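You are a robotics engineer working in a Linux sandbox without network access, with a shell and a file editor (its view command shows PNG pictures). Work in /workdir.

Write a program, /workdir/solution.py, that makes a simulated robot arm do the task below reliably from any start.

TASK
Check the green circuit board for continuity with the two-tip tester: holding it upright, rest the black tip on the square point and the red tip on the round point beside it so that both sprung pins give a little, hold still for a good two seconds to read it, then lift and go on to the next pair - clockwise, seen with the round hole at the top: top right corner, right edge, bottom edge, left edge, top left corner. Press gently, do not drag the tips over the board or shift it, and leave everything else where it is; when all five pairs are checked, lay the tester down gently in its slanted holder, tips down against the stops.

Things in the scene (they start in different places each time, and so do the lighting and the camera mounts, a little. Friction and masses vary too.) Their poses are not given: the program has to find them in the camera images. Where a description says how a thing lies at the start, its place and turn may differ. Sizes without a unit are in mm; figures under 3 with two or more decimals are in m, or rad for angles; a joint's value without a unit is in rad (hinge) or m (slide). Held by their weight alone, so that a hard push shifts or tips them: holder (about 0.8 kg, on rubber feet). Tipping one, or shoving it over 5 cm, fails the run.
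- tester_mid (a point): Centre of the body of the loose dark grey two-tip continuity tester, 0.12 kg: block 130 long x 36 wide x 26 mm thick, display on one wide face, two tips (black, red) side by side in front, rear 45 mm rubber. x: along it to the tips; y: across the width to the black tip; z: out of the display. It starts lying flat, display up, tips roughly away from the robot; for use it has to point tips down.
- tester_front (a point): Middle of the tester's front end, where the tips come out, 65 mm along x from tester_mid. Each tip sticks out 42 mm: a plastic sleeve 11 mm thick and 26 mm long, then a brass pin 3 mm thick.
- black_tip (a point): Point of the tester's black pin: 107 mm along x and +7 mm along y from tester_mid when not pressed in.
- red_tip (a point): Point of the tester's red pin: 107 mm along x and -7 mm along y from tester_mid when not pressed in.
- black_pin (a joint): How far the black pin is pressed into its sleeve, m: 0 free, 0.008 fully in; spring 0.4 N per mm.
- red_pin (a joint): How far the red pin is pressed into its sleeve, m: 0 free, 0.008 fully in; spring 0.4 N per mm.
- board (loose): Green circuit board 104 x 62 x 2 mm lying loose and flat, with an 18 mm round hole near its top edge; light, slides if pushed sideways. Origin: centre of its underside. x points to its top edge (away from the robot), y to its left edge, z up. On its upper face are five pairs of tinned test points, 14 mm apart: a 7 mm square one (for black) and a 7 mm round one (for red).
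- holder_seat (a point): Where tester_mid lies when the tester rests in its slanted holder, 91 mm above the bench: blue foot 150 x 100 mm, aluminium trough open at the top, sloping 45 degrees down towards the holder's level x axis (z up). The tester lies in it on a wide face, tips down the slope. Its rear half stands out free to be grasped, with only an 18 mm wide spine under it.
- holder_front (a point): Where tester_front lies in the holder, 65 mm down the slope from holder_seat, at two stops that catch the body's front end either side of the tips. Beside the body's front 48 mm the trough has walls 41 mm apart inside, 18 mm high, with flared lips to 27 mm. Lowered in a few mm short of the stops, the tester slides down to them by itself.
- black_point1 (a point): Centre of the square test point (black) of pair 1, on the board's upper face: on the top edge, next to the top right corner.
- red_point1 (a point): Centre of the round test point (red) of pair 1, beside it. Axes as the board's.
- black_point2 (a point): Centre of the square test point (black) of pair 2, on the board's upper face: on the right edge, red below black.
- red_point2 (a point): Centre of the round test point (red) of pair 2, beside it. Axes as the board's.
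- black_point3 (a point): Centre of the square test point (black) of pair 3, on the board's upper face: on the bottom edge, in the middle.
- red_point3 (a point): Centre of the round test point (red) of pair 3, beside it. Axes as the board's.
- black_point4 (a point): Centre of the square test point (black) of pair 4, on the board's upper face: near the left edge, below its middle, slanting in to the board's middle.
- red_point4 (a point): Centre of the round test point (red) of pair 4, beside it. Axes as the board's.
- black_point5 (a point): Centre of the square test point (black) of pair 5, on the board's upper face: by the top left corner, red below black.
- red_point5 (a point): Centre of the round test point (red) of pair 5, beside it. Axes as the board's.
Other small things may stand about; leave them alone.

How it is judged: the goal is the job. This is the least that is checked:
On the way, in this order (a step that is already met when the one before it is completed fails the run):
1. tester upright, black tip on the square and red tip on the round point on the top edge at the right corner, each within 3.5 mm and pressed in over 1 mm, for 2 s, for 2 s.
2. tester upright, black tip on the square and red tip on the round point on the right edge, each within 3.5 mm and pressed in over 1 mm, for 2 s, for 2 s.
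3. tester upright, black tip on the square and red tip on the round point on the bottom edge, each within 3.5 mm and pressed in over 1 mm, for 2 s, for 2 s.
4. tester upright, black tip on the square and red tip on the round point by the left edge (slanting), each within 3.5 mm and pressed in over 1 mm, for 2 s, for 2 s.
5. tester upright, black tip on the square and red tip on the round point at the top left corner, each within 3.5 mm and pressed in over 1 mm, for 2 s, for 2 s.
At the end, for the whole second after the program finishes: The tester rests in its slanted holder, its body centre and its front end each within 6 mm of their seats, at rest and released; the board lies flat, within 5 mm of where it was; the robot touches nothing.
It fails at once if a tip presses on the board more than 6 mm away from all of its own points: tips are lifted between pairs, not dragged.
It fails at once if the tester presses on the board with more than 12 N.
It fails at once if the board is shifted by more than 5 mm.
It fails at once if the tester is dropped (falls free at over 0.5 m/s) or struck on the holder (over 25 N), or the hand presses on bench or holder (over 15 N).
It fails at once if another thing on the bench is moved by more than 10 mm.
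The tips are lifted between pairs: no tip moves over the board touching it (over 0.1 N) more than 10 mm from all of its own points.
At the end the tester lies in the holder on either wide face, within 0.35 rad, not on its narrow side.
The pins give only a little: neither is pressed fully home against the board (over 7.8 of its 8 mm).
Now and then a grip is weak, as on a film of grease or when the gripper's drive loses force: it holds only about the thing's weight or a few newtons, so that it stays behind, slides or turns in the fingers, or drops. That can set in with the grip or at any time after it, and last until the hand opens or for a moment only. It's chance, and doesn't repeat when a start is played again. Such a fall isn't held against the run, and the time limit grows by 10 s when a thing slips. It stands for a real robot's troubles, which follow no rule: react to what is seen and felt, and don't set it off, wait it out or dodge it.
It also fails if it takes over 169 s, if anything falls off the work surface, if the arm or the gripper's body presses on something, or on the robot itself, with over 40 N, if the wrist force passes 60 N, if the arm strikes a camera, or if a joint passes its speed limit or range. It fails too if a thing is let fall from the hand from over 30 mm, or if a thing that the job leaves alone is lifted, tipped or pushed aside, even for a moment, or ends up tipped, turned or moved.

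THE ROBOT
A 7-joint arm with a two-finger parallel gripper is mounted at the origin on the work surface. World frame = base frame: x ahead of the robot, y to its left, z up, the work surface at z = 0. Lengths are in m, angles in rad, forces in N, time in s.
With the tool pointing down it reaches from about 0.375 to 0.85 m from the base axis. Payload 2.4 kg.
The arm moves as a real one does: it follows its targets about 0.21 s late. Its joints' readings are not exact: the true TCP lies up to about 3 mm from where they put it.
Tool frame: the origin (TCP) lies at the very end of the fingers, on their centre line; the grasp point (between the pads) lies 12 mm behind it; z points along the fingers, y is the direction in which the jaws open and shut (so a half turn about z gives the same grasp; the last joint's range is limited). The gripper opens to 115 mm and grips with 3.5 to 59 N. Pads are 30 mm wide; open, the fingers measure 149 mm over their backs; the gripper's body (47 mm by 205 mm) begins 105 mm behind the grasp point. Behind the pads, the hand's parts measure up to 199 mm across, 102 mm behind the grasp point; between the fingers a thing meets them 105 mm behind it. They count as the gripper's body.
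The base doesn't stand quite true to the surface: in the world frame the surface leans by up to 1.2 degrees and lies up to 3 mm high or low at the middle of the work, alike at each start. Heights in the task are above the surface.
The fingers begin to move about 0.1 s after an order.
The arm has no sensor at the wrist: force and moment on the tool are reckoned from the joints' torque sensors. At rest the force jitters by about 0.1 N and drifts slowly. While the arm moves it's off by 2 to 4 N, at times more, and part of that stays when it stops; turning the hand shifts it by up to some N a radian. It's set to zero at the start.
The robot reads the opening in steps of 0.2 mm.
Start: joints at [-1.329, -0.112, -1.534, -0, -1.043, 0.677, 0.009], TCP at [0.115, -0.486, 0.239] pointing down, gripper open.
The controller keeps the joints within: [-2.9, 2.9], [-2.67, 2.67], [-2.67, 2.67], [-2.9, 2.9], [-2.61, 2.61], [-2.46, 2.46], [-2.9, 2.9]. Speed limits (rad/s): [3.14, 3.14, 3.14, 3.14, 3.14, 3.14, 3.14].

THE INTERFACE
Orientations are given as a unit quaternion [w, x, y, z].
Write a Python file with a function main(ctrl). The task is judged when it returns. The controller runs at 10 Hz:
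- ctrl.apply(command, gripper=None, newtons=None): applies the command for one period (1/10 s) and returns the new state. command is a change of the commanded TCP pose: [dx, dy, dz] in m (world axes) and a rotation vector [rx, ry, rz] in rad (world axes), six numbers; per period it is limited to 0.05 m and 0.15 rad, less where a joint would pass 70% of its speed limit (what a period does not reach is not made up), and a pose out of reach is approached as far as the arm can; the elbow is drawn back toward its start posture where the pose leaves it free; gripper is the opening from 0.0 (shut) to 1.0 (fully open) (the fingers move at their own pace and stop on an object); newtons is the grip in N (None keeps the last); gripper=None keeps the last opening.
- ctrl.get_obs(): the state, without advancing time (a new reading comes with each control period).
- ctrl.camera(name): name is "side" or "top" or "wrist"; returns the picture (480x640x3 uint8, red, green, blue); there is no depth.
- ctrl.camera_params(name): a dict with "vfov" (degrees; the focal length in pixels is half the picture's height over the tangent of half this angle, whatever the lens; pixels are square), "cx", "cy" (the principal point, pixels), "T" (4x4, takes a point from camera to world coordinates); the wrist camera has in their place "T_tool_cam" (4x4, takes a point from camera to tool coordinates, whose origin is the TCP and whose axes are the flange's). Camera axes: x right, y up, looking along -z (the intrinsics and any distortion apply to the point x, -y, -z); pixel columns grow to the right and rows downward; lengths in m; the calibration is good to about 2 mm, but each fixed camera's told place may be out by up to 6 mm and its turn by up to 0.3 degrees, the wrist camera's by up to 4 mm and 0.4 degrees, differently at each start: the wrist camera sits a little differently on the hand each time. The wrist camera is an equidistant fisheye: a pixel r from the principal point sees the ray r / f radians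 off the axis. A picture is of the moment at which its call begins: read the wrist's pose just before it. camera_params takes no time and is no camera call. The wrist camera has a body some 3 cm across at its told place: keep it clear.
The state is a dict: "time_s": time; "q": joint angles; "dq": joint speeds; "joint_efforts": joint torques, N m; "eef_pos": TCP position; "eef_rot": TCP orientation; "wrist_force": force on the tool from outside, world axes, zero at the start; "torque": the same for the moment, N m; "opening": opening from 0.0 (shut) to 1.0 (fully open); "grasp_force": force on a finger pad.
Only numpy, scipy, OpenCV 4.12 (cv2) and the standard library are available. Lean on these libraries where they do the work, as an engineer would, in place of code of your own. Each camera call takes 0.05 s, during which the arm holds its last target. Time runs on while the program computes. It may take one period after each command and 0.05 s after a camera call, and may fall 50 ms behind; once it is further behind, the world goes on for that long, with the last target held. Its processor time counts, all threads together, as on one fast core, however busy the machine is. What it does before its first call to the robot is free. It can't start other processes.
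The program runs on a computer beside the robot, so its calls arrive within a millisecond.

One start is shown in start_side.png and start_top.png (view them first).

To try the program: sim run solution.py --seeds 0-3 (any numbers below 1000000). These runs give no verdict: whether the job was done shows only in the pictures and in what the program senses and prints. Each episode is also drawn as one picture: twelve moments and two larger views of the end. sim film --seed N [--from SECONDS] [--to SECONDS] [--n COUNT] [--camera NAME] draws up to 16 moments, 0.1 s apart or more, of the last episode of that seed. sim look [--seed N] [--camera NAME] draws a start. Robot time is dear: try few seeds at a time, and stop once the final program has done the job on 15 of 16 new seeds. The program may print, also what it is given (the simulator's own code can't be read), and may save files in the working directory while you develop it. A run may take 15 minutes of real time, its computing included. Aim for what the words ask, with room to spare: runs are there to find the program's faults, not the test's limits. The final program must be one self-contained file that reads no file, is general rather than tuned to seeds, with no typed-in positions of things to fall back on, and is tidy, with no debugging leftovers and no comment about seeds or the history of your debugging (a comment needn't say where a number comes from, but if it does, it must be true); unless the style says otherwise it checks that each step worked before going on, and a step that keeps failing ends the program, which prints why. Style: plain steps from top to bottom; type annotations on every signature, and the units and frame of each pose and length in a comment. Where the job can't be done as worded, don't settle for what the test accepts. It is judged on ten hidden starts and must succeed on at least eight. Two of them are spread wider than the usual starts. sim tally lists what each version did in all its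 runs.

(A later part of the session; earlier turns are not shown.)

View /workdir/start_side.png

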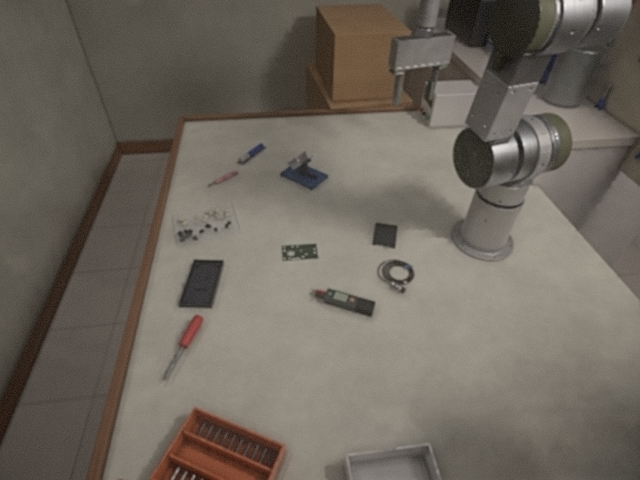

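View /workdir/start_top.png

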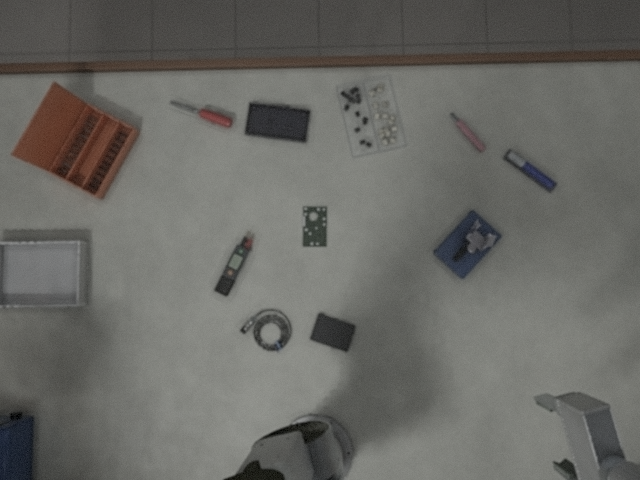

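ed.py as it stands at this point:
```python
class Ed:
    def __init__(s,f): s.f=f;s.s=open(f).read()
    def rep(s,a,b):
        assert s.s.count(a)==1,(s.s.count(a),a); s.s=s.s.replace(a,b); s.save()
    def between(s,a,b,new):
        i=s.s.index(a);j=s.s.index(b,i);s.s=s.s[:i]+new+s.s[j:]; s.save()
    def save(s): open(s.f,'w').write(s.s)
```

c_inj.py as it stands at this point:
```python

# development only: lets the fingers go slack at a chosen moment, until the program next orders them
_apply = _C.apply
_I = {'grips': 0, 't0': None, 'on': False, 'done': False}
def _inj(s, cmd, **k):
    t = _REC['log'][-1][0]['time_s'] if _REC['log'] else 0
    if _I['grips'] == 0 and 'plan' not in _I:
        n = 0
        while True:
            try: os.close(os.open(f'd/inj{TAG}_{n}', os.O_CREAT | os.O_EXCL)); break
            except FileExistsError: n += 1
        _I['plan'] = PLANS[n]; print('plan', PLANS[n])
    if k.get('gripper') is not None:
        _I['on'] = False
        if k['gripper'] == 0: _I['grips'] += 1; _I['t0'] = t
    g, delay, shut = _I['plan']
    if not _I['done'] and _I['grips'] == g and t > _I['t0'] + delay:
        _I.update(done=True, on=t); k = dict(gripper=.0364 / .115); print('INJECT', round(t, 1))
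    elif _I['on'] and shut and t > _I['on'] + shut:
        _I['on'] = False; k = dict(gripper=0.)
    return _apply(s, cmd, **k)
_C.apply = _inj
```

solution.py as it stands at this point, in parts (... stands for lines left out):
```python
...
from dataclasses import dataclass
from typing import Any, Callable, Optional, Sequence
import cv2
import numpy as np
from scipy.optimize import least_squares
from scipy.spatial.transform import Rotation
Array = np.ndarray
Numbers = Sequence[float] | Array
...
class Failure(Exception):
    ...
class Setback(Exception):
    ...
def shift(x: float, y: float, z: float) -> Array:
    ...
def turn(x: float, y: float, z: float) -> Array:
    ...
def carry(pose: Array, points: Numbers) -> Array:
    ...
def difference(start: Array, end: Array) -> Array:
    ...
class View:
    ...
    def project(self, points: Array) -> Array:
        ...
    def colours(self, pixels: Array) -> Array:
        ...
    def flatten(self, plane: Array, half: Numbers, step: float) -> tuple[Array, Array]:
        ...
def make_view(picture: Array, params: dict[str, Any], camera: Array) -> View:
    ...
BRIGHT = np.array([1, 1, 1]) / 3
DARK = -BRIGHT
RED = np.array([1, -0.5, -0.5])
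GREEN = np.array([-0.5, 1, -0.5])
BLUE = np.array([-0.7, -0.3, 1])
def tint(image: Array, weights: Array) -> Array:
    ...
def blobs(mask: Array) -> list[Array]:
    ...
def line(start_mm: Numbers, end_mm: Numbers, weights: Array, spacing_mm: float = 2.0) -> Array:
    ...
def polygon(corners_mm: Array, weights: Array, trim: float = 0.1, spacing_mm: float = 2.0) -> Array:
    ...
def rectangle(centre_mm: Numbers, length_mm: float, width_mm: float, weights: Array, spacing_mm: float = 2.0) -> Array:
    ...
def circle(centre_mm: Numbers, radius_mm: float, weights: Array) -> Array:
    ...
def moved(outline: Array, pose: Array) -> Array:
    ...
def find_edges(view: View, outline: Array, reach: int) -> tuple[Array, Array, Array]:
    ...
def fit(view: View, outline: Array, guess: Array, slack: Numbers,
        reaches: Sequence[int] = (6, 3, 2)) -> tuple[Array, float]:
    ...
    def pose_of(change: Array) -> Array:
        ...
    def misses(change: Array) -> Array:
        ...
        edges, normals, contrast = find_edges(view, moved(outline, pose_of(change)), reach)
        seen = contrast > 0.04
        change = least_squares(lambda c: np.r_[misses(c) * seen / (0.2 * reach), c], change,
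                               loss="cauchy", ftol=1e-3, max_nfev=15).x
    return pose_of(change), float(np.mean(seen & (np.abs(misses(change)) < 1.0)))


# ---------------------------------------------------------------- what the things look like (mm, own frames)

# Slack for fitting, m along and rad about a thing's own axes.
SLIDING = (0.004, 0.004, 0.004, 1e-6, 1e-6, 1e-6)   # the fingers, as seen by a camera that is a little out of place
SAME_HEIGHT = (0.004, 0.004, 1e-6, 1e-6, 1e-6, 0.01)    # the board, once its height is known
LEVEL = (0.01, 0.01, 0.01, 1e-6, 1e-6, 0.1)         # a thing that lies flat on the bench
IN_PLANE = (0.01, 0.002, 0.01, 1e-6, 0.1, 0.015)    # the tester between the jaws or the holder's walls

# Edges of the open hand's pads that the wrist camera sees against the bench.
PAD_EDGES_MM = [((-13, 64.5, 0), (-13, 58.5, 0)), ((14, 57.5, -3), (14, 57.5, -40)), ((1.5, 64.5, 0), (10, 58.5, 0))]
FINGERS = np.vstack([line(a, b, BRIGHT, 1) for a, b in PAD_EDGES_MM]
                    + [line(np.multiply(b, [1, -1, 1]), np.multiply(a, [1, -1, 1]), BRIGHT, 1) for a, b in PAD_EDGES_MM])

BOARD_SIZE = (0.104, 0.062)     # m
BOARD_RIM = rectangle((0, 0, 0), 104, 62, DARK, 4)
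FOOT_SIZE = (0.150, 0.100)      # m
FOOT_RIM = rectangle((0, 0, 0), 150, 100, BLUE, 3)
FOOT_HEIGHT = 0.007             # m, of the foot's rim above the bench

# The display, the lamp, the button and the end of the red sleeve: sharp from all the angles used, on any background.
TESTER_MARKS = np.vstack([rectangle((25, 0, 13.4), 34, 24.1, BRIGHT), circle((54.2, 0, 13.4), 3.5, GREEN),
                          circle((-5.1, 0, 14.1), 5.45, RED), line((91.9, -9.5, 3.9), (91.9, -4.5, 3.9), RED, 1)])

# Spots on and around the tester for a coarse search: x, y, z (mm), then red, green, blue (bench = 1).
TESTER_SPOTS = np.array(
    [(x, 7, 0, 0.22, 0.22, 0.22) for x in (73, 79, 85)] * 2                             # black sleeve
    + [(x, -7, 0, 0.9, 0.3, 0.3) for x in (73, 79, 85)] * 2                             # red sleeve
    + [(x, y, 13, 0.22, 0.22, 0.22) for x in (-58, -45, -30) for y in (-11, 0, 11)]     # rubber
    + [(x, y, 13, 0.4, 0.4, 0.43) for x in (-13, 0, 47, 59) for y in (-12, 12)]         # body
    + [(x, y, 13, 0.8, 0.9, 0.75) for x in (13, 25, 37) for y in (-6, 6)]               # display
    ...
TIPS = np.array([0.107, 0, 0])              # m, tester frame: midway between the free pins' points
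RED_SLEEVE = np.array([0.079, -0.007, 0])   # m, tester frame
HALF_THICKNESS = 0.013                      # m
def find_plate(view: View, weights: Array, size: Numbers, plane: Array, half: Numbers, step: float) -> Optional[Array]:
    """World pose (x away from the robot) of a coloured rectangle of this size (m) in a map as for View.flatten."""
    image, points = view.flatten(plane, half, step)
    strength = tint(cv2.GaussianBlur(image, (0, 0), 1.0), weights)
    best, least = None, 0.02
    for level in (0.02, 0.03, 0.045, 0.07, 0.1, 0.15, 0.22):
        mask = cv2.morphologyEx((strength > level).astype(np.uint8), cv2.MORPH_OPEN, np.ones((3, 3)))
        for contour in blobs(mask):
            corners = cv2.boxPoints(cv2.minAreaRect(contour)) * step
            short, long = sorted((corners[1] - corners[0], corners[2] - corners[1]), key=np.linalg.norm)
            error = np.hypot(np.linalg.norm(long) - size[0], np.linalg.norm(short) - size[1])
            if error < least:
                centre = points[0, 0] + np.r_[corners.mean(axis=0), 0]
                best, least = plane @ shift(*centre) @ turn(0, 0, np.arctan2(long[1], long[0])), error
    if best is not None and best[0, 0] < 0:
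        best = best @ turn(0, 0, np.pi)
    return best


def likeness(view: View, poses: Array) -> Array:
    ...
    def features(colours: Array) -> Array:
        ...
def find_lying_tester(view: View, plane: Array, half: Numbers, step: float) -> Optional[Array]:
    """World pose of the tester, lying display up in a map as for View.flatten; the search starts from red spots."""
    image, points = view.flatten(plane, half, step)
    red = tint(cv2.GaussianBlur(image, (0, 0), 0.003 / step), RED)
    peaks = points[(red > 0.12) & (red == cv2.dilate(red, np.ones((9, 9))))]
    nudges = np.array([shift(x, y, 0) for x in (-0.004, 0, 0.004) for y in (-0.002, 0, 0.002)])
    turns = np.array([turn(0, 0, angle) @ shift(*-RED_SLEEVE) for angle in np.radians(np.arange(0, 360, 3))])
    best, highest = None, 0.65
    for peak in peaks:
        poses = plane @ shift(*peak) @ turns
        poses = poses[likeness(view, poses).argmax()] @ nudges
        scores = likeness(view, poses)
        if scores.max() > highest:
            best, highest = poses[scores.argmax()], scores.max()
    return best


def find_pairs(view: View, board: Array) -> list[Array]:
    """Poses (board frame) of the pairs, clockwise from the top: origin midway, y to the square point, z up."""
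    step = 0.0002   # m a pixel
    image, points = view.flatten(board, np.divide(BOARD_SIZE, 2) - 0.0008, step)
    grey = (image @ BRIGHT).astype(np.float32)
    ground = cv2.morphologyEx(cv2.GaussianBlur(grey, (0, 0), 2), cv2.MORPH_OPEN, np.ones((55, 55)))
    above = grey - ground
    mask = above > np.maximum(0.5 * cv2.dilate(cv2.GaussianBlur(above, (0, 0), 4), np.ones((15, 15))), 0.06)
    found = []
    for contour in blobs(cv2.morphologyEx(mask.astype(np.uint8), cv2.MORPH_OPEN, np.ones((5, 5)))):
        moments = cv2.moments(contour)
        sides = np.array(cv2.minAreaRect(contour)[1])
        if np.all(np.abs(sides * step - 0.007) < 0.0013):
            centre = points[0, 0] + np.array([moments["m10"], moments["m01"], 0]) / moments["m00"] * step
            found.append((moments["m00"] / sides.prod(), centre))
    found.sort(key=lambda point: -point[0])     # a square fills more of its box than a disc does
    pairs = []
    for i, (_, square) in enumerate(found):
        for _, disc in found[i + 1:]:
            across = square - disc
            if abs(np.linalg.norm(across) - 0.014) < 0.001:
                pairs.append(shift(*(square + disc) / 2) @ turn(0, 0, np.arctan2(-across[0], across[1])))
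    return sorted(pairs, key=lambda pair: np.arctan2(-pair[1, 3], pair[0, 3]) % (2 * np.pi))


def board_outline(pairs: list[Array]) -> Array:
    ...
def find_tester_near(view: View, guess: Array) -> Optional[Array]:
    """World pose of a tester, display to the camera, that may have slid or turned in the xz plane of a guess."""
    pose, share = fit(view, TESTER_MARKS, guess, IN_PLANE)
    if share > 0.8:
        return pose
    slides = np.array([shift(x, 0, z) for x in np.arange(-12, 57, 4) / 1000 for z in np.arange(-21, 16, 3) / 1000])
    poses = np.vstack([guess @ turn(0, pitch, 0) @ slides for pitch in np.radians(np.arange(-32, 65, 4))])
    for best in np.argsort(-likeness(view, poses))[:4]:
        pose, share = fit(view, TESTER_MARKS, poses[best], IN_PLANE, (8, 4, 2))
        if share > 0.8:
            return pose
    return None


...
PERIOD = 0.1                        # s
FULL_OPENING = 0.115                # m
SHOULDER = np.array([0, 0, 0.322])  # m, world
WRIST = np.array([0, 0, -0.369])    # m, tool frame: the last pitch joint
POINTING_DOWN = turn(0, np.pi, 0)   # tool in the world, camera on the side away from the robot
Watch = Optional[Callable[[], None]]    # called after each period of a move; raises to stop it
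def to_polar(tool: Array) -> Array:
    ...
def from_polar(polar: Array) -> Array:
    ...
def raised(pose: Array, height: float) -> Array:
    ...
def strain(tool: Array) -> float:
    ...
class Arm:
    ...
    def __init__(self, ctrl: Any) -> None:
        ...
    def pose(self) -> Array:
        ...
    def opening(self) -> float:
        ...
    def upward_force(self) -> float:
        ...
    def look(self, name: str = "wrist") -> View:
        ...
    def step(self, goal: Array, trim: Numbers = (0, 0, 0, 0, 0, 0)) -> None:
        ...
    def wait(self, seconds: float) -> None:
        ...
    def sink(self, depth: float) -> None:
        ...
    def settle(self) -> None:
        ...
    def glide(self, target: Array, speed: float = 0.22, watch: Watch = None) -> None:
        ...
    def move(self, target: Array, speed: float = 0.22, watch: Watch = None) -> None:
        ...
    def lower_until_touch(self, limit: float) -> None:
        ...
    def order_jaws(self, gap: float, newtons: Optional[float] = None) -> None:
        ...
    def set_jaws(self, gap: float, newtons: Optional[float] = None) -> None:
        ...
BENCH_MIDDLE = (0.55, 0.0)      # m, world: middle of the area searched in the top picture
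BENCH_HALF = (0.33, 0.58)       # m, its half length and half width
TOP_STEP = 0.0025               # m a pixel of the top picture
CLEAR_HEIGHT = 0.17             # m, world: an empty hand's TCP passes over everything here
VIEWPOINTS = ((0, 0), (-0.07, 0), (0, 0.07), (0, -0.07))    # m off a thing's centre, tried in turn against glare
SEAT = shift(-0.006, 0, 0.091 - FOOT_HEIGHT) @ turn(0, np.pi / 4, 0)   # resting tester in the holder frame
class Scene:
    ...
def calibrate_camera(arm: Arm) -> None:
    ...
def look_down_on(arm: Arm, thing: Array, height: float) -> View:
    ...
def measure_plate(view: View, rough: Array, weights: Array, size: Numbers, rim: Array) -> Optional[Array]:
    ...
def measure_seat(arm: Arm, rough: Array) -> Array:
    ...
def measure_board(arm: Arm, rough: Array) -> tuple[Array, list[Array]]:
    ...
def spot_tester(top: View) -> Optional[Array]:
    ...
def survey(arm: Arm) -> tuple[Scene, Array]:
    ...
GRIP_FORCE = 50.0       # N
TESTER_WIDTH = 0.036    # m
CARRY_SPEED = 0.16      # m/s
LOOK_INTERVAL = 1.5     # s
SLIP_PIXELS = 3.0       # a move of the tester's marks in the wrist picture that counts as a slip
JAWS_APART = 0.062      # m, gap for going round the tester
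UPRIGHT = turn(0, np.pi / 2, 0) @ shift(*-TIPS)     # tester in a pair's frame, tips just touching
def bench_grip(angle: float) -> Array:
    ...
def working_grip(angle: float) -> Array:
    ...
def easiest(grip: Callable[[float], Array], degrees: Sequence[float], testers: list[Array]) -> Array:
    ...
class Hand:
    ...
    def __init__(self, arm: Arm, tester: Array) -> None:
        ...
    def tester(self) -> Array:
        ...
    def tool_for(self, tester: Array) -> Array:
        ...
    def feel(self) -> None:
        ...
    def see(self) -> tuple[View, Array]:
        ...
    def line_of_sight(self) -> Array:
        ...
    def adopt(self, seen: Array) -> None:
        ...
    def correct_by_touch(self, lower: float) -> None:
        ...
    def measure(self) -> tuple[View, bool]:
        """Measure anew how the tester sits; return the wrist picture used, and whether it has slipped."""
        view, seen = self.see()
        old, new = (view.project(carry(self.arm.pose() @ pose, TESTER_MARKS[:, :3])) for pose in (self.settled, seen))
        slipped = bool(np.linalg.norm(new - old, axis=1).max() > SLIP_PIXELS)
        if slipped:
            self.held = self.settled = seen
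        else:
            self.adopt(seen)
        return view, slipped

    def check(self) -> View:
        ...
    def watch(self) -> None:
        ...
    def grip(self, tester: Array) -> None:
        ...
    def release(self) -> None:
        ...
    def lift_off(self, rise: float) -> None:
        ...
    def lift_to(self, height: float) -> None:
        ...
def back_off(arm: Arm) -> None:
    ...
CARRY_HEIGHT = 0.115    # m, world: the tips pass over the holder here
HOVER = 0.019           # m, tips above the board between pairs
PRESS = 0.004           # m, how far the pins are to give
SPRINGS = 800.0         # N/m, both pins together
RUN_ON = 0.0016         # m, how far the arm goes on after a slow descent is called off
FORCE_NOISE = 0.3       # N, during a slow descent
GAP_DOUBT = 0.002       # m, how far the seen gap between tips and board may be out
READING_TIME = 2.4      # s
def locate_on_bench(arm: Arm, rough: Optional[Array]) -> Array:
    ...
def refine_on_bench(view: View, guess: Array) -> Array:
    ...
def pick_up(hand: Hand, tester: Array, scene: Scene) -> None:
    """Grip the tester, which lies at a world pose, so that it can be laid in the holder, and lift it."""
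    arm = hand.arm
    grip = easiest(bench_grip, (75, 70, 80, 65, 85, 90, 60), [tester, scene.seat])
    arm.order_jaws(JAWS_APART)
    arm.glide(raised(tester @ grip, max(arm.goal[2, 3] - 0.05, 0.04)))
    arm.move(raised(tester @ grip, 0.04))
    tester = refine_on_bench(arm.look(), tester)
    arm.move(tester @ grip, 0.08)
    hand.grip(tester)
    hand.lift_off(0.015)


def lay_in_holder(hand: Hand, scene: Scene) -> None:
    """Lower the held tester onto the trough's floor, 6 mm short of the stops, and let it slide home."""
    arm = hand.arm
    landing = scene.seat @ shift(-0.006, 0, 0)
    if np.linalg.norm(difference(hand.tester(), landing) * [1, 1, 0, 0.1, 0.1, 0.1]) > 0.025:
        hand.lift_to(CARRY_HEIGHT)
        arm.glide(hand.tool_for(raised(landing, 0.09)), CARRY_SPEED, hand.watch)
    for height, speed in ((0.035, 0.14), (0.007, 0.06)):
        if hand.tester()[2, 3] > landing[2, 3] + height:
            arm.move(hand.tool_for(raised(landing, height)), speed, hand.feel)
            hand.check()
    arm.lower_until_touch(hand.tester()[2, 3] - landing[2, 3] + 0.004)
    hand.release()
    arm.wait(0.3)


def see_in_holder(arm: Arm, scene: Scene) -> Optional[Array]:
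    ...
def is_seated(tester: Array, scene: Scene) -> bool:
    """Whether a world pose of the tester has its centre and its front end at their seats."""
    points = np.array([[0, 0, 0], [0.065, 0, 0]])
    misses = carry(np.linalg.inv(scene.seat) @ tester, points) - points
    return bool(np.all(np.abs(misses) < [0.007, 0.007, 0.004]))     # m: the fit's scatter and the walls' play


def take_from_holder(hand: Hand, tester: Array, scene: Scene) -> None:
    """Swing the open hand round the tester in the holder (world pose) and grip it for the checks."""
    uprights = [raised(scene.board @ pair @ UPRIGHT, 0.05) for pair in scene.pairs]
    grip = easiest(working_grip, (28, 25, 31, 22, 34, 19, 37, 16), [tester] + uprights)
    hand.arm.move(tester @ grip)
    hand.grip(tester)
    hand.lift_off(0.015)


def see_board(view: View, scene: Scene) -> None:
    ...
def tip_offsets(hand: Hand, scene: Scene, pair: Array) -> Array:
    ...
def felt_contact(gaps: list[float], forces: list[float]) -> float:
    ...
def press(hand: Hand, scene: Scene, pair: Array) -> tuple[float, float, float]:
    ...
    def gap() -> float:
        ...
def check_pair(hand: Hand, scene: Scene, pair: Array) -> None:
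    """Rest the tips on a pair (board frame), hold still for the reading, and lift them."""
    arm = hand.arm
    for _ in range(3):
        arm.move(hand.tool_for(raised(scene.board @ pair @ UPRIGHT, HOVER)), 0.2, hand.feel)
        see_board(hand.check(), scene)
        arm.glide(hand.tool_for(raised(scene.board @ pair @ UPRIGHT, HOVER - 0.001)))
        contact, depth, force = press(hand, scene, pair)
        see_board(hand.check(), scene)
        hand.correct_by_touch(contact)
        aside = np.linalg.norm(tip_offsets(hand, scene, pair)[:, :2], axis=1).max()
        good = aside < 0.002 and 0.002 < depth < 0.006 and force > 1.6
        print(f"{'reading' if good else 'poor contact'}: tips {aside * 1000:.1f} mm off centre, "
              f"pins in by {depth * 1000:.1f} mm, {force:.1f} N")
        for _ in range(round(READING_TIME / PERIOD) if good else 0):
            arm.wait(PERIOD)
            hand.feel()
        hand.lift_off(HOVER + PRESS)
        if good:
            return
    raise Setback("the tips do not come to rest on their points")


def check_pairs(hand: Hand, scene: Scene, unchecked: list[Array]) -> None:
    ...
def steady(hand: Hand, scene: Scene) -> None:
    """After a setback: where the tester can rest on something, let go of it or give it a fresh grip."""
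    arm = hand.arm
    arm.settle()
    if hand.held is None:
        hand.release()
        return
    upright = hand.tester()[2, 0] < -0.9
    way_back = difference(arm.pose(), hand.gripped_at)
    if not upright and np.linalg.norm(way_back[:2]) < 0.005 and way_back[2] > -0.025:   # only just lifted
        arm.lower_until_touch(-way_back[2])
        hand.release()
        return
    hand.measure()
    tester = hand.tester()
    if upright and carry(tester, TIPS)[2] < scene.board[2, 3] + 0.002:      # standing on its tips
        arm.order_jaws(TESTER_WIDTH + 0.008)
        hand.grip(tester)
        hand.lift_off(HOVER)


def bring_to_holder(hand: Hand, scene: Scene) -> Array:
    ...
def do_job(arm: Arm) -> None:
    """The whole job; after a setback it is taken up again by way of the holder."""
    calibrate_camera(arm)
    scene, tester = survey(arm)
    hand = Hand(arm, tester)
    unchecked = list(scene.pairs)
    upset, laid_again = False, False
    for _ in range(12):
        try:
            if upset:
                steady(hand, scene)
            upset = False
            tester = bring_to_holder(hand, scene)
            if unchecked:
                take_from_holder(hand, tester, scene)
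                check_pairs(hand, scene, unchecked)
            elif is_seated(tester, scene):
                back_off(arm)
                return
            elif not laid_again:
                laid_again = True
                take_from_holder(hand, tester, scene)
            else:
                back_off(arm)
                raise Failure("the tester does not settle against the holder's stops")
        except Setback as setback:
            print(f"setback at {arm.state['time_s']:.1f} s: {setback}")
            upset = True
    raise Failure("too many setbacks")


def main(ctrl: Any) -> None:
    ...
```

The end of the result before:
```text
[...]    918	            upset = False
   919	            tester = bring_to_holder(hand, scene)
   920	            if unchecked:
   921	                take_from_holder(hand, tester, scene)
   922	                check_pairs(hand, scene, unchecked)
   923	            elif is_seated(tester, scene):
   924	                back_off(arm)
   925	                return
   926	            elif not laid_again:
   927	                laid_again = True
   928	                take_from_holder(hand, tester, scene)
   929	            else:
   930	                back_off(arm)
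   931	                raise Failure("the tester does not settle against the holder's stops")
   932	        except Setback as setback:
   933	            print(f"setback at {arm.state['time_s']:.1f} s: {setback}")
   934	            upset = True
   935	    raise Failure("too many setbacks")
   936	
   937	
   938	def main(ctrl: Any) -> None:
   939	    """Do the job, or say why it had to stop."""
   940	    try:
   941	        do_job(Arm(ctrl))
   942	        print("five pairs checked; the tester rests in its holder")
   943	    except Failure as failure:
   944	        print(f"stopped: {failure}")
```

```bash
cd /workdir; python3 - <<'E'
from ed import Ed
e=Ed('solution.py')
e.rep("what the things look like (mm, own frames)","what the things look like")
e.between("SLIDING = ","# Edges of the open",'''SLIDING = (0.004, 0.004, 0.004, 1e-6, 1e-6, 1e-6)       # the fingers, seen by a camera that is a little out of place
SAME_HEIGHT = (0.004, 0.004, 1e-6, 1e-6, 1e-6, 0.01)    # the board, once its height is known
LEVEL = (0.01, 0.01, 0.01, 1e-6, 1e-6, 0.1)             # a thing that lies flat on the bench
IN_PLANE = (0.01, 0.002, 0.01, 1e-6, 0.1, 0.015)        # the tester between the jaws or the holder's walls

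''')
e.between("# Edges of the open","BOARD_SIZE =",'''# Edges of the fully open hand's pads that the wrist camera sees against the bench (mm, tool frame).
PAD_EDGES = np.array([[(-13, 64.5, 0), (-13, 58.5, 0)], [(14, 57.5, -3), (14, 57.5, -40)],
                      [(1.5, 64.5, 0), (10, 58.5, 0)]])
FINGERS = np.vstack([line(a, b, BRIGHT, 1) for a, b in PAD_EDGES]
                    + [line(b, a, BRIGHT, 1) for a, b in PAD_EDGES * [1, -1, 1]])

''')
e.rep("BOARD_RIM = rectangle((0, 0, 0), 104, 62, DARK, 4)","BOARD_RIM = rectangle((0, 0, 0), 104, 62, DARK, 4)      # mm, board frame")
e.rep("FOOT_RIM = rectangle((0, 0, 0), 150, 100, BLUE, 3)","FOOT_RIM = rectangle((0, 0, 0), 150, 100, BLUE, 3)      # mm, holder frame")
e.rep("# The display, the lamp, the button and the end of the red sleeve: sharp from all the angles used, on any background.","# The display, the lamp, the button and the end of the red sleeve (mm, tester frame).")
e.rep("x, y, z (mm), then","x, y, z (mm, tester frame), then")
e.rep("then red, green, blue (bench = 1).","then colour (bench = 1).")
e.rep("the hand", "the hand") if False else None
e.rep("""    calibrate_camera(arm)
    scene, tester = survey(arm)
    hand = Hand(arm, tester)
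    unchecked = list(scene.pairs)
    upset, laid_again = False, False
""","""    # Find the things.
    calibrate_camera(arm)
    scene, tester = survey(arm)     # tester: world pose
    hand = Hand(arm, tester)
    unchecked = list(scene.pairs)

    # Every round begins by getting the tester into the holder. If all goes well there are two rounds:
    # bench, holder, fresh grip and the five checks; then holder again, and hands off.
    upset, laid_again = False, False
""")
e.rep("""    landing = scene.seat @ shift(-0.006, 0, 0)
""","""    landing = scene.seat @ shift(-0.006, 0, 0)      # tester in the world
""")
e.rep("""((0.035, 0.14), (0.007, 0.06)):
""","""((0.035, 0.14), (0.007, 0.06)):    # m above the landing, m/s
""")
e.rep("""90, 60), [tester, scene.seat])
""","""90, 60), [tester, scene.seat])    # tool in the tester frame
""")
e.rep("""37, 16), [tester] + uprights)
""","""37, 16), [tester] + uprights)     # tool in the tester frame
""")
e.rep("""for pair in scene.pairs]
    grip""","""for pair in scene.pairs]     # tester in the world
    grip""")
e.rep("""    way_back = difference(arm.pose(), hand.gripped_at)
""","""    way_back = difference(arm.pose(), hand.gripped_at)      # m and rad, world axes
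""")
e.rep("""axis=1).max()
        good = aside < 0.002 and 0.002 < depth < 0.006 and force > 1.6
""","""axis=1).max()
        good = aside < 0.002 and 0.002 < depth < 0.006 and force > 1.6      # m, m, N
""")
e.rep("""    points = np.array([[0, 0, 0], [0.065, 0, 0]])
""","""    points = np.array([[0, 0, 0], [0.065, 0, 0]])   # m, tester frame
""")
e.rep("""        ends""","""        ends""") if False else None
e.rep("""    slides = np.array([shift(x, 0, z) for x in np.arange(-12""","""    # Try slides (mm, tester frame) and turns (degrees) all round the guess.
    slides = np.array([shift(x, 0, z) for x in np.arange(-12""")
e.rep("""    nudges = np.array""","""    # Try every heading about each red spot, then small nudges (m, tester frame) of the best one.
    nudges = np.array""")
e.rep("""    best, least = None, 0.02
""","""    best, least = None, 0.02    # world pose, and its error of size in m
""")
e.rep("""            found.append((moments""","""            found.append((moments""")
e.rep("""    found = []
""","""    found = []      # 7 mm spots: how much of its box each fills, and its centre (m, board frame)
""")
E
awk 'length>120{print FILENAME": "FNR}' solution.py
sed -i "s|k = dict(gripper=.0364 / .115)|k = dict(newtons=3.5)|" c_inj.py
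(cat solution.py c_rec.py c_inj.py; echo "TAG='b'; PLANS=[(2,11.5,0),(2,15.0,0),(1,2.5,0),(2,20.0,0)]") > inj.py; time sim run inj.py --seeds 103,106,112,118
```

```text
seed 103: ran (106.77 s, 0.12 s of it while the program computed)
  peaks (forces smoothed over 0.04 s; joint_speed as a share of its limit): {'wrist_N': 2.96, 'joint_speed': 0.34}
  printed:
    plan (2, 15.0, 0)
       5.8 #3 seat [528.6 206.6  92.4  -0.1  45.    0.3]
       5.8 #3 board [ 442.6 -138.6   -1.     0.    -0.    20.3] [ 45 -16   0  13 -24 -90 -44   0   0 -13  17 -45  39  24 -90]
       8.9 #4 tester [ 453.1 -209.7    8.4    0.    -0.    18.8]
      11.8 #5 tester [ 453.3 -210.2    8.5    0.    -0.    18.8]
      14.3 #7 held [  -8.7   -0.7    0.7    0.1 -165.9   -0. ] 50.0
      22.9 #11 touch  steps 20 of 23
      23.9 #12 seated [-1.1  0.3 -0.5  0.  -0.6  0.2]
      27.2 #14 held [ -10.8   -0.5   -0.    -0.3 -117.8    0.2] 50.0
      36.1 #18 press  contact 1.5
    reading: tips 0.7 mm off centre, pins in by 3.7 mm, 2.8 N
    INJECT 41.1
    setback at 41.2 s: the grip has lost its force
      50.0 #25 touch  steps 19 of 22
      51.0 #26 seated [-0.5  0.3  0.3  0.  -0.6  0.1]
      62.1 #32 press  contact 0.9
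    reading: tips 0.8 mm off centre, pins in by 3.6 mm, 3.2 N
      72.5 #35 press  contact 1.2
    reading: tips 0.7 mm off centre, pins in by 3.9 mm, 3.2 N
      82.0 #38 press  contact -0.2
    reading: tips 0.3 mm off centre, pins in by 3.5 mm, 3.0 N
      91.5 #41 press  contact 0.5
    reading: tips 0.3 mm off centre, pins in by 3.7 mm, 3.2 N
     102.7 #47 touch  steps 20 of 22
     103.5 #48 seated [-0.3  0.5  0.2  0.  -0.6  0.4]
    five pairs checked; the tester rests in its holder
    saved 17 qmin [-1.33 -0.4  -2.07 -0.23 -1.12  0.24 -1.07] qmax [ 0.54  0.69 -0.88  0.33 -0.85  1.23  0.79]
seed 106: ran (110.37 s, 0.12 s of it while the program computed)
  peaks (forces smoothed over 0.04 s; joint_speed as a share of its limit): {'wrist_N': 4.43, 'joint_speed': 0.32}
  printed:
    plan (2, 20.0, 0)
       5.6 #3 seat [436.6 152.7  92.6  18.2  42.5 -43.9]
       5.6 #3 board [ 460.4 -100.1    0.2   -0.     0.   -13.5] [ 45 -16   0  13 -24 -90 -44   0   0 -13  17 -45  39  24 -90]
       8.6 #4 tester [ 543.5 -301.8    6.8   -0.    -0.    -6. ]
      10.8 #5 tester [ 542.9 -302.1    7.3    0.    -0.    -5.8]
      13.3 #7 held [  -8.6   -0.1   -0.1    0.1 -165.3   -0. ] 50.0
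      22.7 #12 touch  steps 17 of 21
      23.6 #13 seated [ 0.3  0.1 -0.2  0.  -0.4  0.1]
      27.0 #15 held [  -9.9    0.     0.9   -0.6 -117.4    0.3] 50.0
      36.5 #19 press  contact -0.3
    reading: tips 0.7 mm off centre, pins in by 3.9 mm, 2.8 N
    INJECT 45.8
    setback at 45.9 s: the grip has lost its force
      55.0 #29 touch  steps 14 of 23
      56.0 #30 seated [-0.1 -0.1  0.2  0.  -0.1  0.2]
      66.5 #36 press  contact 0.4
    reading: tips 0.1 mm off centre, pins in by 3.6 mm, 2.6 N
      76.7 #39 press  contact 0.8
    reading: tips 0.2 mm off centre, pins in by 3.5 mm, 2.7 N
      86.1 #42 press  contact -0.2
    reading: tips 0.4 mm off centre, pins in by 3.5 mm, 2.9 N
      95.7 #45 press  contact -0.5
    reading: tips 0.7 mm off centre, pins in by 3.6 mm, 3.2 N
     106.2 #51 touch  steps 16 of 22
     107.2 #52 seated [ 0.6 -0.1 -0.3  0.  -0.1  0.3]
    five pairs checked; the tester rests in its holder
    saved 18 qmin [-1.33 -0.38 -1.99 -0.32 -1.14  0.25 -0.57] qmax [ 0.73  0.51 -1.03  0.46 -0.73  1.14  1.57]
seed 112: ran (38.47 s, 0.67 s of it while the program computed)
  peaks (forces smoothed over 0.04 s; joint_speed as a share of its limit): {'wrist_N': 2.47, 'joint_speed': 0.48}
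  printed:
    plan (2, 11.5, 0)
       6.1 #3 seat [529.8 292.8  94.6  -4.8  44.8  11.5]
       6.1 #3 board [563.9 -44.6   0.7   0.    0.  -53.7] [ 45 -16   0  13 -24 -90 -44   0   0 -13  17 -45  39  24 -90]
       9.3 #4 tester [ 582.7 -174.9    9.9   -0.     0.    14.3]
      11.8 #5 tester [ 581.8 -175.3   10.     0.     0.    14.3]
      14.3 #7 held [  -8.6    0.2   -1.4    0.  -164.6   -0. ] 50.0
    setback at 21.6 s: the tester is between the fingers, but so that it cannot be made out
      22.0 #14 held [  -7.7   -0.6    5.2   -0.3 -168.3    0. ] 50.0
      25.7 #15 touch  steps 23 of 23
      26.6 #16 seated 
    setback at 26.6 s: the tester did not stay in the holder
      27.6 #17 seated 
    stopped: the tester is nowhere to be seen lying display up on the bench
    saved 15 qmin [-1.33 -0.11 -1.83 -0.01 -1.05  0.27 -0.76] qmax [ 0.52  0.94 -0.52  0.19 -0.68  1.58  0.27]
seed 118: ran (97.06 s, 0.06 s of it while the program computed)
  peaks (forces smoothed over 0.04 s; joint_speed as a share of its limit): {'wrist_N': 2.76, 'joint_speed': 0.24}
  printed:
    plan (1, 2.5, 0)
       5.5 #3 seat [ 577.5 -354.9   84.    -7.9   44.5   19. ]
       5.5 #3 board [574.7  78.4   1.6   0.   -0.  -26.5] [ 45 -16   0  13 -24 -90 -44   0   0 -13  17 -45  39  24 -90]
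       8.4 #4 tester [443.4 329.8  16.5   0.   -0.   15.5]
      10.8 #5 tester [442.8 331.   17.2   0.   -0.   15.4]
      13.2 #7 held [  -7.9   -0.5    0.1    0.  -165.5   -0. ] 50.0
    INJECT 14.6
    setback at 14.7 s: the grip has lost its force
      24.0 #13 touch  steps 13 of 22
      24.9 #14 seated [-0.8  0.1  1.7  0.  -0.5 -0. ]
      28.3 #16 held [  -9.8   -0.4    0.9    0.4 -117.8   -0.3] 50.0
      38.0 #20 press  contact 1.0
    reading: tips 0.4 mm off centre, pins in by 3.7 mm, 3.0 N
      48.6 #23 press  contact 0.2
    reading: tips 0.3 mm off centre, pins in by 3.8 mm, 2.7 N
      58.9 #26 press  contact 1.2
    reading: tips 0.4 mm off centre, pins in by 3.9 mm, 2.8 N
      68.3 #29 press  contact -0.0
    reading: tips 0.6 mm off centre, pins in by 3.7 mm, 3.2 N
      77.7 #32 press  contact 0.2
    reading: tips 0.9 mm off centre, pins in by 3.8 mm, 2.9 N
      92.8 #40 touch  steps 17 of 22
      93.8 #41 seated [-0.2 -0.5  1.   0.  -0.4  0.4]
    five pairs checked; the tester rests in its holder
    saved 16 qmin [-1.33 -0.22 -2.01 -0.36 -1.05  0.2  -1.17] qmax [ 0.76  0.87 -0.68  0.49 -0.7   1.3   1.82]
seed 103 drawn, picture: /workdir/pics/film_31_103.png
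seed 106 drawn, picture: /workdir/pics/film_31_106.png
seed 112 drawn, picture: /workdir/pics/film_31_112.png
seed 118 drawn, picture: /workdir/pics/film_31_118.png
4 run

real	4m52.084s
user	0m0.083s
sys	0m0.031s
```

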